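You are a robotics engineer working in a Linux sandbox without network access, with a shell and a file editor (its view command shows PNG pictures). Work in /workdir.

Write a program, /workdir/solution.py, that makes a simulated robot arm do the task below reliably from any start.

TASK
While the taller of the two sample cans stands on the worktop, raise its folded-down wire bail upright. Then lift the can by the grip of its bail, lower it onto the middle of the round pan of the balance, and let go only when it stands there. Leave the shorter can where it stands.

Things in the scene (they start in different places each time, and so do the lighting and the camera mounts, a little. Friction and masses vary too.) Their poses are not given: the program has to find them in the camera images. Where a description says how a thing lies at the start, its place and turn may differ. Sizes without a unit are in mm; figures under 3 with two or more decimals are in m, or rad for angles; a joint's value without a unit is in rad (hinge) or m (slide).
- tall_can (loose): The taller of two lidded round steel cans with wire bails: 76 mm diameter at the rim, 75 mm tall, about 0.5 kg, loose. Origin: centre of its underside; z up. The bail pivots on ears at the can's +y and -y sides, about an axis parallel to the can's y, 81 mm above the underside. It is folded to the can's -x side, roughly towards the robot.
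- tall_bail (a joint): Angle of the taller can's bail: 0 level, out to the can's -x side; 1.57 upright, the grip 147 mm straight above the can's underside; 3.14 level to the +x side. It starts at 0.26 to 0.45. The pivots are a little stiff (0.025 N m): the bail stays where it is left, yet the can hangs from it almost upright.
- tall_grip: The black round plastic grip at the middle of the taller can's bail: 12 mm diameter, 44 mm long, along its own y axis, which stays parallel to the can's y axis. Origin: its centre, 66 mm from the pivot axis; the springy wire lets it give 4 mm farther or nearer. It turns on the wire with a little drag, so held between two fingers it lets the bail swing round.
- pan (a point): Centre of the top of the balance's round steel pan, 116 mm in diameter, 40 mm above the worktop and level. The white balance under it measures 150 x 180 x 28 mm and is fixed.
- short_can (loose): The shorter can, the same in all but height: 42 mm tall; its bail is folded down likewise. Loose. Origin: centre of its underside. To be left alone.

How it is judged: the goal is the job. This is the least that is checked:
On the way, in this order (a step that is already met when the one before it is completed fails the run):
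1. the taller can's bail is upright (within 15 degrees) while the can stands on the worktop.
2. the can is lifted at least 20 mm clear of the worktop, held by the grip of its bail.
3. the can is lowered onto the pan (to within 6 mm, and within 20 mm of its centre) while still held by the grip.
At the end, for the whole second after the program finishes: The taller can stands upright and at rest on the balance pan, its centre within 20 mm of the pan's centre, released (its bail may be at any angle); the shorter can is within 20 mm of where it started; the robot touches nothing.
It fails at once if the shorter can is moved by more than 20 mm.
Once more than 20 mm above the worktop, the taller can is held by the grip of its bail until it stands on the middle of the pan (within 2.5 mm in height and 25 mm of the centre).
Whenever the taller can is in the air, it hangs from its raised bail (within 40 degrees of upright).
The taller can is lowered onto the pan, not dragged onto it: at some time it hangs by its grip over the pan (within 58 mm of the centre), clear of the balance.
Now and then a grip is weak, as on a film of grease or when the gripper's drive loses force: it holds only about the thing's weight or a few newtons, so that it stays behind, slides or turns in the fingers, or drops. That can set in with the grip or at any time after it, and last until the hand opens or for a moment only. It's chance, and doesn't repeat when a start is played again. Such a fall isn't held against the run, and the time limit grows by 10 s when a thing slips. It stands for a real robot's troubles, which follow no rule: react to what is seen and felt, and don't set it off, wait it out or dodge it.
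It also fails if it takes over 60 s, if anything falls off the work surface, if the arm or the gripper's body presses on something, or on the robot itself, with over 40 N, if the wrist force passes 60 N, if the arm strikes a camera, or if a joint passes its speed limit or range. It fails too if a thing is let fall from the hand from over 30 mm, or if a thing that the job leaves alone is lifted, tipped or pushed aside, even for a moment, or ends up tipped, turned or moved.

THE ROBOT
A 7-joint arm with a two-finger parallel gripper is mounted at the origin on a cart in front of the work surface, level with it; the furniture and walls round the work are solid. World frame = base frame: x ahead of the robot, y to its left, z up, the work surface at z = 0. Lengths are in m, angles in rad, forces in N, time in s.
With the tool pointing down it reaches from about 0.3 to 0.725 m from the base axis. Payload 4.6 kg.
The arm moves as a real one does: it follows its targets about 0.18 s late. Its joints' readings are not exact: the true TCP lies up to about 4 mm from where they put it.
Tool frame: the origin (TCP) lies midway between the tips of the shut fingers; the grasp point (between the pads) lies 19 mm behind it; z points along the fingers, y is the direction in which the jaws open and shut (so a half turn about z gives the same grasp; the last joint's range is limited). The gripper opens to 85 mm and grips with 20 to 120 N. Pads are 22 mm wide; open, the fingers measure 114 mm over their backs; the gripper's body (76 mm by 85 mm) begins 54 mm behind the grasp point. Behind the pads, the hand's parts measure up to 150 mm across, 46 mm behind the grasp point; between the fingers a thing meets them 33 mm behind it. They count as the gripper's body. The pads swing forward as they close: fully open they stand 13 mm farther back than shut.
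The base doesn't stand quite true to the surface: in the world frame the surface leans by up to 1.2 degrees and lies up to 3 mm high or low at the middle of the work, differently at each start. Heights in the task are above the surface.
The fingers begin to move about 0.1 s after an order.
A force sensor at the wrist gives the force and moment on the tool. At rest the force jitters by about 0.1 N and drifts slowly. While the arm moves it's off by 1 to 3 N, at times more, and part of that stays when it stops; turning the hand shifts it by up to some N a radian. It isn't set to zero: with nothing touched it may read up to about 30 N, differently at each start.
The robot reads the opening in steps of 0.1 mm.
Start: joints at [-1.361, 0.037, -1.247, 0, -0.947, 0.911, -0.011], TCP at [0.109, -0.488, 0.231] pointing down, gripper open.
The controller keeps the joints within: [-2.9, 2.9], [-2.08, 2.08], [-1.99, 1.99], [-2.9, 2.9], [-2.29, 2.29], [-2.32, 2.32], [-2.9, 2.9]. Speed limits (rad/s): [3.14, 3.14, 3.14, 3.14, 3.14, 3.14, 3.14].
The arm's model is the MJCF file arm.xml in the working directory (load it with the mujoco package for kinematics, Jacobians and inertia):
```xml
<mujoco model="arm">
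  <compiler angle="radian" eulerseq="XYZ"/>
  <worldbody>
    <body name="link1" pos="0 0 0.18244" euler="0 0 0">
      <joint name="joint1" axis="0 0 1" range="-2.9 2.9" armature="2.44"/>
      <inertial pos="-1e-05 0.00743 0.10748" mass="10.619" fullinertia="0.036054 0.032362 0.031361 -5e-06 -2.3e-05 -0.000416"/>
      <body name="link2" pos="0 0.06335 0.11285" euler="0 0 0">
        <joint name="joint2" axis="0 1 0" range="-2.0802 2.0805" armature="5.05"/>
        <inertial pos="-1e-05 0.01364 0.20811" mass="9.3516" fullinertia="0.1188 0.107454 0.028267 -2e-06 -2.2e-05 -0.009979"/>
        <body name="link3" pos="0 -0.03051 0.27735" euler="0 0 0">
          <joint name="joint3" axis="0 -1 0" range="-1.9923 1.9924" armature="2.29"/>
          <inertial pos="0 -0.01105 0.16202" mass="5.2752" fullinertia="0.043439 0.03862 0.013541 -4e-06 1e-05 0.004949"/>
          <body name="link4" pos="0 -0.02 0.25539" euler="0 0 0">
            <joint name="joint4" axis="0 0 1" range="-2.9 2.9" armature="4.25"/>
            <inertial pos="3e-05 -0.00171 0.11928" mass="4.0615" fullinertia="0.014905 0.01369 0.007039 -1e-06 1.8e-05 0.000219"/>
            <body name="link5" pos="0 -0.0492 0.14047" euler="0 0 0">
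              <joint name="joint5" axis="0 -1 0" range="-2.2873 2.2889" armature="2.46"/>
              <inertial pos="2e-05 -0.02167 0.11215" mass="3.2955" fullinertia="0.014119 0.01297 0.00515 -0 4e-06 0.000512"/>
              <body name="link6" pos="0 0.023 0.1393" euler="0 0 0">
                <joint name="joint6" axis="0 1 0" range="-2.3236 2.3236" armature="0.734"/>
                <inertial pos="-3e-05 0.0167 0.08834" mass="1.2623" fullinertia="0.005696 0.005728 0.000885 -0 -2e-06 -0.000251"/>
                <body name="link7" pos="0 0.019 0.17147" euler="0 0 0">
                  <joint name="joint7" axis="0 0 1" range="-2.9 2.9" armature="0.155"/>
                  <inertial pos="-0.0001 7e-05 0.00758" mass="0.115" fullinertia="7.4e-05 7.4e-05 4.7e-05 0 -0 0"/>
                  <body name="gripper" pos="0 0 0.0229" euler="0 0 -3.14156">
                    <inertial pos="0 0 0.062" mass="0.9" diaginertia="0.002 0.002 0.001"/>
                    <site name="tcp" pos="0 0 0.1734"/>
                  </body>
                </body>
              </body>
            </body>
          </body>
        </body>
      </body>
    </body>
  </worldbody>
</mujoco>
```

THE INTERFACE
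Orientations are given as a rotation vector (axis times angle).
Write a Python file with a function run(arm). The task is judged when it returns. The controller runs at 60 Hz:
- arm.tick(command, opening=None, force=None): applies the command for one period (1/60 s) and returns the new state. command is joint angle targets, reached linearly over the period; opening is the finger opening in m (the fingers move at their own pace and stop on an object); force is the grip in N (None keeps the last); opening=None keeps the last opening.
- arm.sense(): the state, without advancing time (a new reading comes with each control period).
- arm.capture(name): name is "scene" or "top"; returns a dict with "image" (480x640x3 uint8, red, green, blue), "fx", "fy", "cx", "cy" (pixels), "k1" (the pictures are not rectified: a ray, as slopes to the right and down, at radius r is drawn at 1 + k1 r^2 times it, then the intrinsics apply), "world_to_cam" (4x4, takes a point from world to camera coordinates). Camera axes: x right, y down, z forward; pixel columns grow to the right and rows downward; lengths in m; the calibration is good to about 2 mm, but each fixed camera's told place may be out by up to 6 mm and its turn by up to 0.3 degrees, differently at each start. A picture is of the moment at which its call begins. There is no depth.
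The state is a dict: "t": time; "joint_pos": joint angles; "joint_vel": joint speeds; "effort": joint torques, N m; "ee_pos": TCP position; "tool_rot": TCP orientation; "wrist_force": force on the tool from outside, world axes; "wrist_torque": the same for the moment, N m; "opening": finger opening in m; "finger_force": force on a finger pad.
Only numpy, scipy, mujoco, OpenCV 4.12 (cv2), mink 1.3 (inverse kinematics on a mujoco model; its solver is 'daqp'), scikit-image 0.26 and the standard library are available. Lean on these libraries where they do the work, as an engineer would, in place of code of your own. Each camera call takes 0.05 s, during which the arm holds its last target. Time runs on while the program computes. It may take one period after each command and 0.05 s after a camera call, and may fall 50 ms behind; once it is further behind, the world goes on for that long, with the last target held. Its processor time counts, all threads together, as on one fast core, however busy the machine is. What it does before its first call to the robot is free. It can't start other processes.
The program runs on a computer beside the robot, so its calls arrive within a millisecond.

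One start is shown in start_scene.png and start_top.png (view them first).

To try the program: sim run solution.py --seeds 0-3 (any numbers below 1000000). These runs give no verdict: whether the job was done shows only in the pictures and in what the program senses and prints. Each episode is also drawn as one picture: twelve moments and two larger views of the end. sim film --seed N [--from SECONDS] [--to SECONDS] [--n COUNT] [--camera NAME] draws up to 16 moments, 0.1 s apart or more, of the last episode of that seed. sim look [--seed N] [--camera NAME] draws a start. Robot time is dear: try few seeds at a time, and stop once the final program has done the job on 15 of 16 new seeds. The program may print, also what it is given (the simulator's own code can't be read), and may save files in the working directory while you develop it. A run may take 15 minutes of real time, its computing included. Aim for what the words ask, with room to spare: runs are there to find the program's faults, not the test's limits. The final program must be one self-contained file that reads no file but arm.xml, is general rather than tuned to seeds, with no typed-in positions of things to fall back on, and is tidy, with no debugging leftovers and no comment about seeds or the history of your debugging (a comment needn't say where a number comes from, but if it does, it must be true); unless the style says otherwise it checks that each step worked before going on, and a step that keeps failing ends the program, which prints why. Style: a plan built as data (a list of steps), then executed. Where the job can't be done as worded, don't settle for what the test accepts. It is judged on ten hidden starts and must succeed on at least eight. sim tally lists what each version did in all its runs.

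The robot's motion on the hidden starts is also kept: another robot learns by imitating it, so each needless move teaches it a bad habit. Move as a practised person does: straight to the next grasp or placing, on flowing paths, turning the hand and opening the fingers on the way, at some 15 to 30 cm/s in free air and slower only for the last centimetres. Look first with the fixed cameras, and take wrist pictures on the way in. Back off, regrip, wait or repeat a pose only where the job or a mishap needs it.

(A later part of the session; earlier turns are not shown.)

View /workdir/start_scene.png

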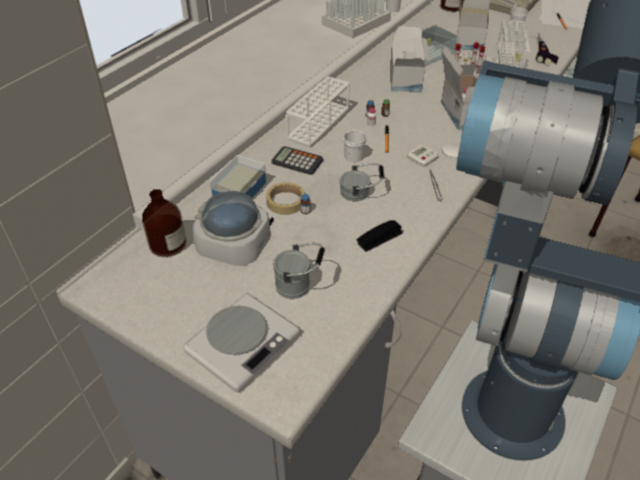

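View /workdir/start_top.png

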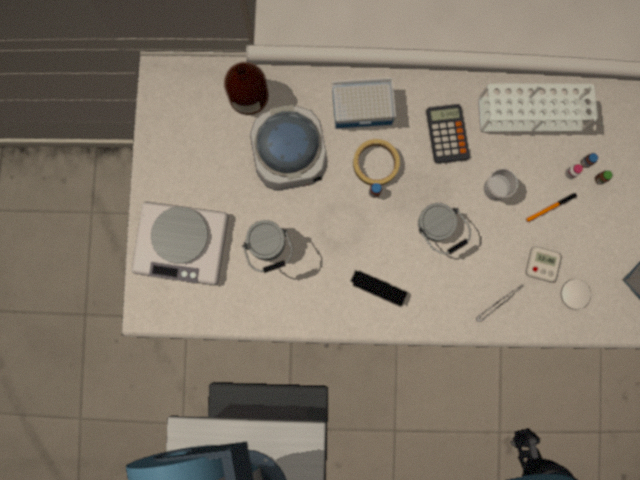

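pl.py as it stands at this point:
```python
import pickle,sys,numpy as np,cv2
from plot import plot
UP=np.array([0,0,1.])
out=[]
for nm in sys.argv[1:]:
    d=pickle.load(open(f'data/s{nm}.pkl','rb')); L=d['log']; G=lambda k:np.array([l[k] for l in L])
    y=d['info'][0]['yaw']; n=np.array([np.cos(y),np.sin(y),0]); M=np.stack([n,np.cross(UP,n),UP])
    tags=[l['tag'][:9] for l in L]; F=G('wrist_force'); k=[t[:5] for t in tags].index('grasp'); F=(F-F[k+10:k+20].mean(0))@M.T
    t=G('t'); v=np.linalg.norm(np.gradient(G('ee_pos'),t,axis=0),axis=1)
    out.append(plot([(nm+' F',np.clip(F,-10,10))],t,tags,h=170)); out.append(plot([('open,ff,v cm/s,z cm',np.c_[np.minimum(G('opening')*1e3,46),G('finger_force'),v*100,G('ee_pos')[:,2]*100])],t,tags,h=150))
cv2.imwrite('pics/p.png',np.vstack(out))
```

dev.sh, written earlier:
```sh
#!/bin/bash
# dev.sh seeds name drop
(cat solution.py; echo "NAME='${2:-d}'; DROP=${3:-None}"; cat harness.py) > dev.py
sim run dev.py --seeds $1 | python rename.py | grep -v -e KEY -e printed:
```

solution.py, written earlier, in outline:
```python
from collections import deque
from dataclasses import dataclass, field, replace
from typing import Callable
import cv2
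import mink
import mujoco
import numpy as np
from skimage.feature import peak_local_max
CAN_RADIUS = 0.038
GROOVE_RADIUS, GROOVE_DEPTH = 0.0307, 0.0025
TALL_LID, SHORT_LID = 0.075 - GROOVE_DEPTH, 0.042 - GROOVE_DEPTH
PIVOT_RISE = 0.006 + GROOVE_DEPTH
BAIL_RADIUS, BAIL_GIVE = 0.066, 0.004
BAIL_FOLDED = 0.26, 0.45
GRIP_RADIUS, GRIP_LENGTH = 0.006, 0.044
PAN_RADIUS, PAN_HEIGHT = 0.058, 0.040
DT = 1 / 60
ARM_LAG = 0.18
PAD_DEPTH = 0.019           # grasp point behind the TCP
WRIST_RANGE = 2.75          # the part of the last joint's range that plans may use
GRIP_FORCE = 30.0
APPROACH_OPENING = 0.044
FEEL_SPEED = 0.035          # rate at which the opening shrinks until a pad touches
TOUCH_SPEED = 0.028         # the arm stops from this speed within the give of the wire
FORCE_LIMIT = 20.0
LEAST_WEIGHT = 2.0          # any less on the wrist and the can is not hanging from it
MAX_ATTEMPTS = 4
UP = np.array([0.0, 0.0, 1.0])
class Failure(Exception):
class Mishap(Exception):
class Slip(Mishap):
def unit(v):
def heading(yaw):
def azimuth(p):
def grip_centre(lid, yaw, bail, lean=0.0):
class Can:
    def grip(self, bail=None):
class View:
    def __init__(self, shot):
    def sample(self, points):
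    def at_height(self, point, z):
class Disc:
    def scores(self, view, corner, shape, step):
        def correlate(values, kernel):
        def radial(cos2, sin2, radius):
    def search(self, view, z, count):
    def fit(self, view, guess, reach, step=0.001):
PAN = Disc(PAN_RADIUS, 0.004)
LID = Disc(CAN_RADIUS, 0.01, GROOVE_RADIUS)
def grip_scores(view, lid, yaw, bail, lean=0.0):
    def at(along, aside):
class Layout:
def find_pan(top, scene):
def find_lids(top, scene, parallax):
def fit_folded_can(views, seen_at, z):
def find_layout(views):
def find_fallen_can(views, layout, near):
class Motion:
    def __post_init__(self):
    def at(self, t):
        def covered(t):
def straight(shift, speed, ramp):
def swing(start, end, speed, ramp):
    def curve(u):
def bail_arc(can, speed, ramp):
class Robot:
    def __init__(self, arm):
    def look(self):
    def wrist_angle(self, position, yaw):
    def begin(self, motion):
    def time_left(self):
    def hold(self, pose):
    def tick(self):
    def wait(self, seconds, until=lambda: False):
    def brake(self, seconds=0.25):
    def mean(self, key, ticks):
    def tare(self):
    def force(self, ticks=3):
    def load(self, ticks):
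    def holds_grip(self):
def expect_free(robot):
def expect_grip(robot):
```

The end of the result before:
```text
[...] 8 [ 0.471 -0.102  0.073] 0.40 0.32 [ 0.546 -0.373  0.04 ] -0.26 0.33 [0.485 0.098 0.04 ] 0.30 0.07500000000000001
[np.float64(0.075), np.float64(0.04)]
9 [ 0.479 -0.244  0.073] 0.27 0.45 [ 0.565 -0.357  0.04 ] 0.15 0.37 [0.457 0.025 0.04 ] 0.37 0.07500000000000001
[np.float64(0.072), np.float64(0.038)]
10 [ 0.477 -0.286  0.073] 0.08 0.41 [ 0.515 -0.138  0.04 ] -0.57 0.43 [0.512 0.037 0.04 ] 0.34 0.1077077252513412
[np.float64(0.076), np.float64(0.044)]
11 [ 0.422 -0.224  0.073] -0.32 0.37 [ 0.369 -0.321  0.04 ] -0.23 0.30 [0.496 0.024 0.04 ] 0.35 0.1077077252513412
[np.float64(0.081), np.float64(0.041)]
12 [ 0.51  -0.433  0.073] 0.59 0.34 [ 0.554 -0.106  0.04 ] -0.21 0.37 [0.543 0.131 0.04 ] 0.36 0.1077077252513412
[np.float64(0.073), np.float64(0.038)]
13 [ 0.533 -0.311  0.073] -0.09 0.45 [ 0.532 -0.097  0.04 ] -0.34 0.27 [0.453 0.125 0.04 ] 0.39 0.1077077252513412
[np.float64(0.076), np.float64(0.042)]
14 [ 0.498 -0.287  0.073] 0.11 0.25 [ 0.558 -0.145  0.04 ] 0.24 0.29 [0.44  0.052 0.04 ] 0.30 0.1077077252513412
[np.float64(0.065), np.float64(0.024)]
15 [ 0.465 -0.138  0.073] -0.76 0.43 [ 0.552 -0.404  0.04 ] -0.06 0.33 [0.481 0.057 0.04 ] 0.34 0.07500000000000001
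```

```bash
cd /workdir; ./dev.sh 3-6 x "{.42:('dist',.10),.461:('lift',.3),.501:('dist',.34),.586:('dist',.05)}"
```

```text
seed 3: ran (12.6 s, 0.82 s of it while the program computed)
  peaks (forces smoothed over 0.04 s; joint_speed as a share of its limit): {'wrist_N': 6.69, 'joint_speed': 0.21}
    [np.float64(0.073), np.float64(0.042)]
    plan t=0.0 [ 0.381 -0.319  0.073] yaw 0.35 bail 0.37 lean 0.00
    TEST DROP ('dist', 0.1)
    Mishap in 'carry the can over the pan': the grip slipped out of the fingers.
    Stopped: the taller can was not found standing with its grip in sight.
    t=11.2
seed 4: ran (15.01 s, 0.76 s of it while the program computed)
  peaks (forces smoothed over 0.04 s; joint_speed as a share of its limit): {'wrist_N': 5.49, 'joint_speed': 0.2}
    [np.float64(0.078), np.float64(0.041)]
    plan t=0.0 [ 0.482 -0.303  0.073] yaw 0.13 bail 0.36 lean 0.00
    TEST DROP ('lift', 0.3)
    Mishap in 'lift the can': the grip slipped out of the fingers.
    plan t=6.1 [ 0.482 -0.303  0.073] yaw 0.13 bail 1.57 lean 0.00
    The taller can stands on the pan.
    t=13.6
seed 5: ran (21.16 s, 1.36 s of it while the program computed)
  peaks (forces smoothed over 0.04 s; joint_speed as a share of its limit): {'wrist_N': 7.33, 'joint_speed': 0.27}
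    [np.float64(0.071), np.float64(0.038)]
    plan t=0.0 [ 0.406 -0.403  0.073] yaw -0.06 bail 0.43 lean 0.00
    TEST DROP ('dist', 0.34)
    Mishap in 'carry the can over the pan': the grip slipped out of the fingers.
       cand [ 0.529 -0.134  0.116] [-0.8   0.4  -0.12] 0.43 0.58 0.00 0.0045000000000000005
       cand [ 0.538 -0.133  0.064] [-0.64  0.4   0.18] 0.43 0.55 0.00 -0.006
       cand [ 0.538 -0.133  0.064] [0.64 0.75 0.3 ] 0.43 0.15 0.00 -0.006
       cand [ 0.4   -0.214  0.084] [1.36 1.2  0.06] 0.23 0.23 0.00 -0.006
       cand [ 0.4   -0.214  0.086] [1.28 2.15 0.12] 0.23 0.22 0.00 0.003000000000000001
       cand [ 0.401 -0.215  0.064] [1.52 1.2  0.42] 0.23 0.21 0.00 0.0014999999999999996
       cand [ 0.362 -0.209  0.072] [-0.24  1.    0.12] 0.19 0.57 0.54 0.0014999999999999996
       cand [ 0.361 -0.207  0.1  ] [-0.32  0.9  -0.24] 0.19 0.49 0.02 -0.003
       cand [ 0.362 -0.209  0.064] [0.16 1.1  0.12] 0.19 0.41 0.00 -0.006
    plan t=9.7 [ 0.361 -0.207  0.072] yaw -0.24 bail 1.00 lean 0.12
    The taller can stands on the pan.
    t=19.8
seed 6: ran (11.28 s, 0.95 s of it while the program computed)
  peaks (forces smoothed over 0.04 s; joint_speed as a share of its limit): {'wrist_N': 7.0, 'joint_speed': 0.22}
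    [np.float64(0.071), np.float64(0.036)]
    plan t=0.0 [ 0.505 -0.043  0.073] yaw 0.04 bail 0.37 lean 0.00
    TEST DROP ('dist', 0.05)
    The taller can stands on the pan.
    t=9.8
seed 3 drawn, picture: /workdir/pics/film_31_3.png
seed 4 drawn, picture: /workdir/pics/film_31_4.png
seed 5 drawn, picture: /workdir/pics/film_31_5.png
seed 6 drawn, picture: /workdir/pics/film_31_6.png
4 run
```

```bash
cd /workdir; python pl.py {3..6}_x; sim film --seed 5 --from 6 --to 8 --n 12; python - <<'E'
import pickle,cv2,numpy as np
r=[]
for s in (3,5):
    P=pickle.load(open(f'data/s{s}_x.pkl','rb'))['pics']; r.append(np.hstack([cv2.resize(P[k][2]['image'][100:400,100:500,::-1],None,fx=2.2,fy=2.2,interpolation=cv2.INTER_CUBIC) for k in (2,3)]))
cv2.imwrite('pics/z.png',np.vstack(r))
E
```

View /workdir/pics/p.png

View /workdir/pics/z.png

```text
picture: /workdir/pics/part_0_5.png
```

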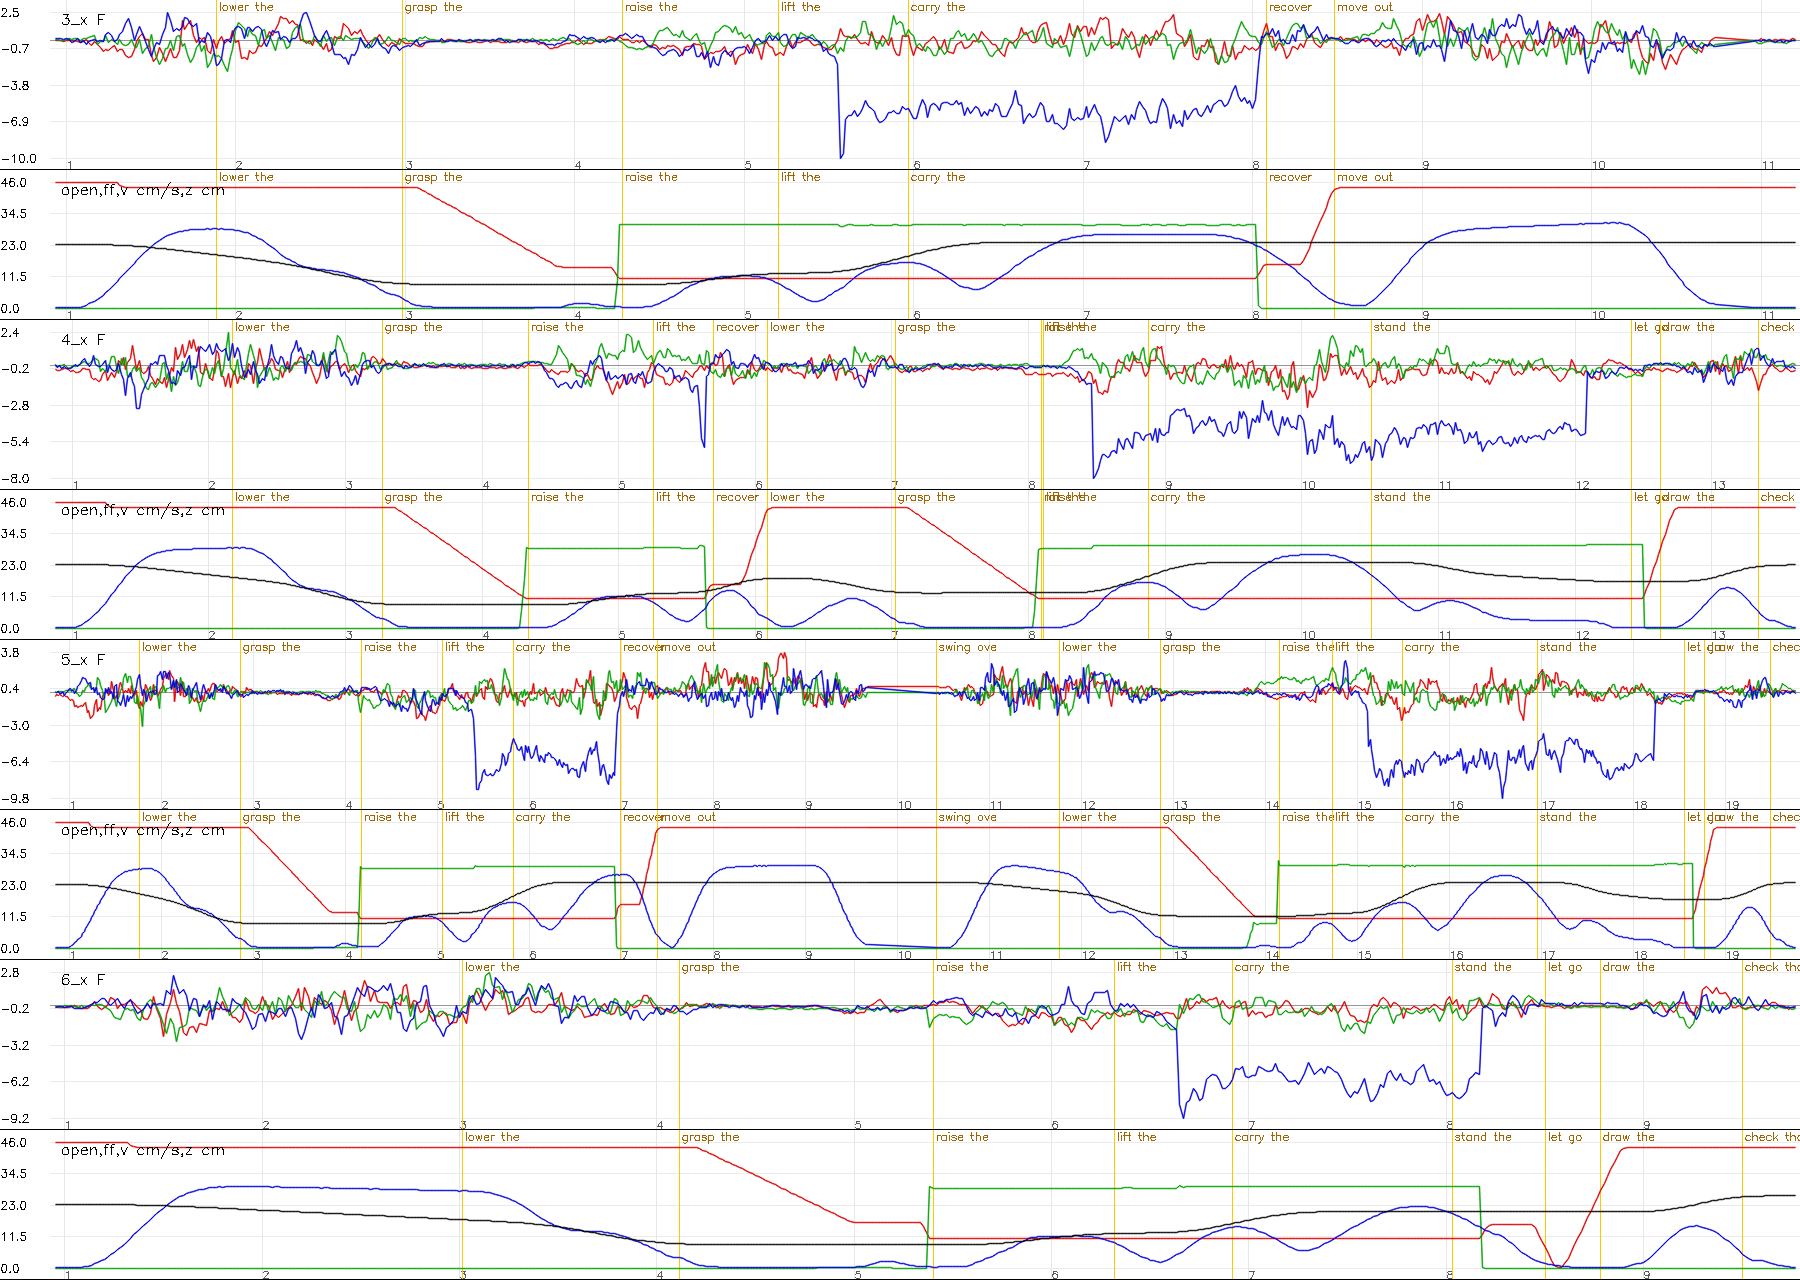

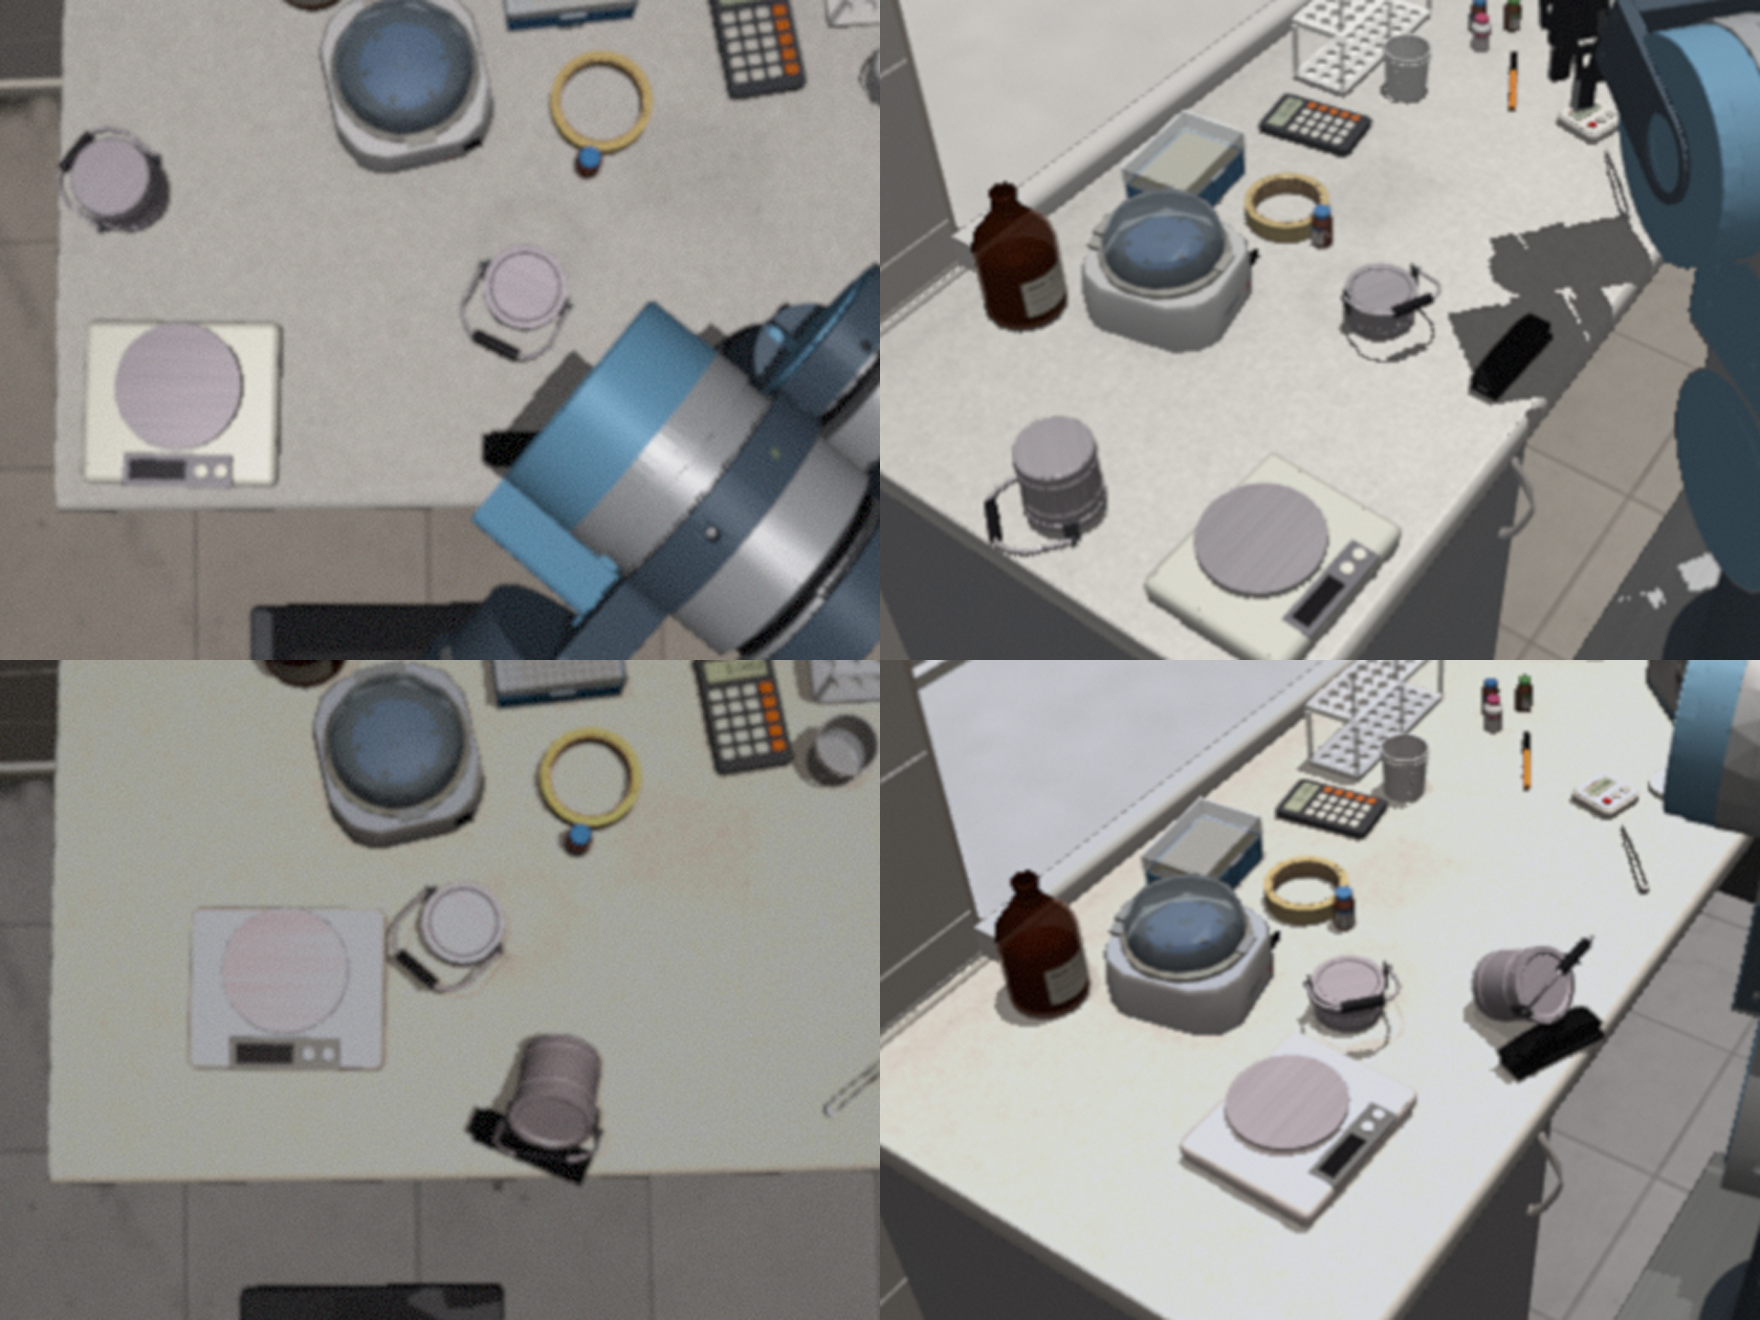

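```bash
cd /workdir; python - <<'E'
import pickle
from solution import *
# leftmost elbow boundary: smallest x at which a point 0.1 m up is still unoccluded, per y
for i in range(16):
    d=pickle.load(open(f'data/s{i}.pkl','rb')); v=View(d['scene']); im=d['scene']['image'].astype(np.float32)
    v.image=np.ascontiguousarray(im[...,2]-im[...,0]); out=[]
    for y in (-.3,-.35,-.4,-.45,-.5):
        xs=np.arange(.42,.1,-.002); p=np.stack([xs,0*xs+y,0*xs+.1],-1)[None]; b=v.sample(p)[0]>18
        out.append(round(xs[b.argmax()]*1e3))
    print(i,out)
d=pickle.load(open('data/s5_x.pkl','rb')); L=d['log']; t=np.array([l['t'] for l in L]); T=np.array([l['wrist_torque'] for l in L])
print(T[(t>17.6)&(t<18.1)].mean(0)-T[(t>13.2)&(t<13.6)].mean(0), T[(t>17.6)&(t<18.1)].std(0))
E
```

View /workdir/pics/film_31_5.png

```text
0 [194, 206, 420, 420, 370]
1 [184, 196, 420, 420, 344]
2 [208, 420, 420, 370, 392]
3 [212, 226, 420, 420, 392]
4 [420, 420, 420, 420, 342]
5 [420, 420, 420, 420, 372]
6 [186, 198, 420, 420, 346]
7 [420, 420, 420, 420, 420]
8 [420, 420, 420, 420, 420]
9 [184, 196, 208, 420, 420]
10 [198, 210, 420, 420, 370]
11 [204, 218, 232, 420, 420]
12 [420, 420, 420, 420, 420]
13 [182, 194, 420, 420, 348]
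14 [420, 420, 420, 420, 420]
15 [208, 420, 420, 420, 388]
[ 0.07355931 -0.01090384  0.00171336] [0.01609526 0.02708113 0.00530374]
```

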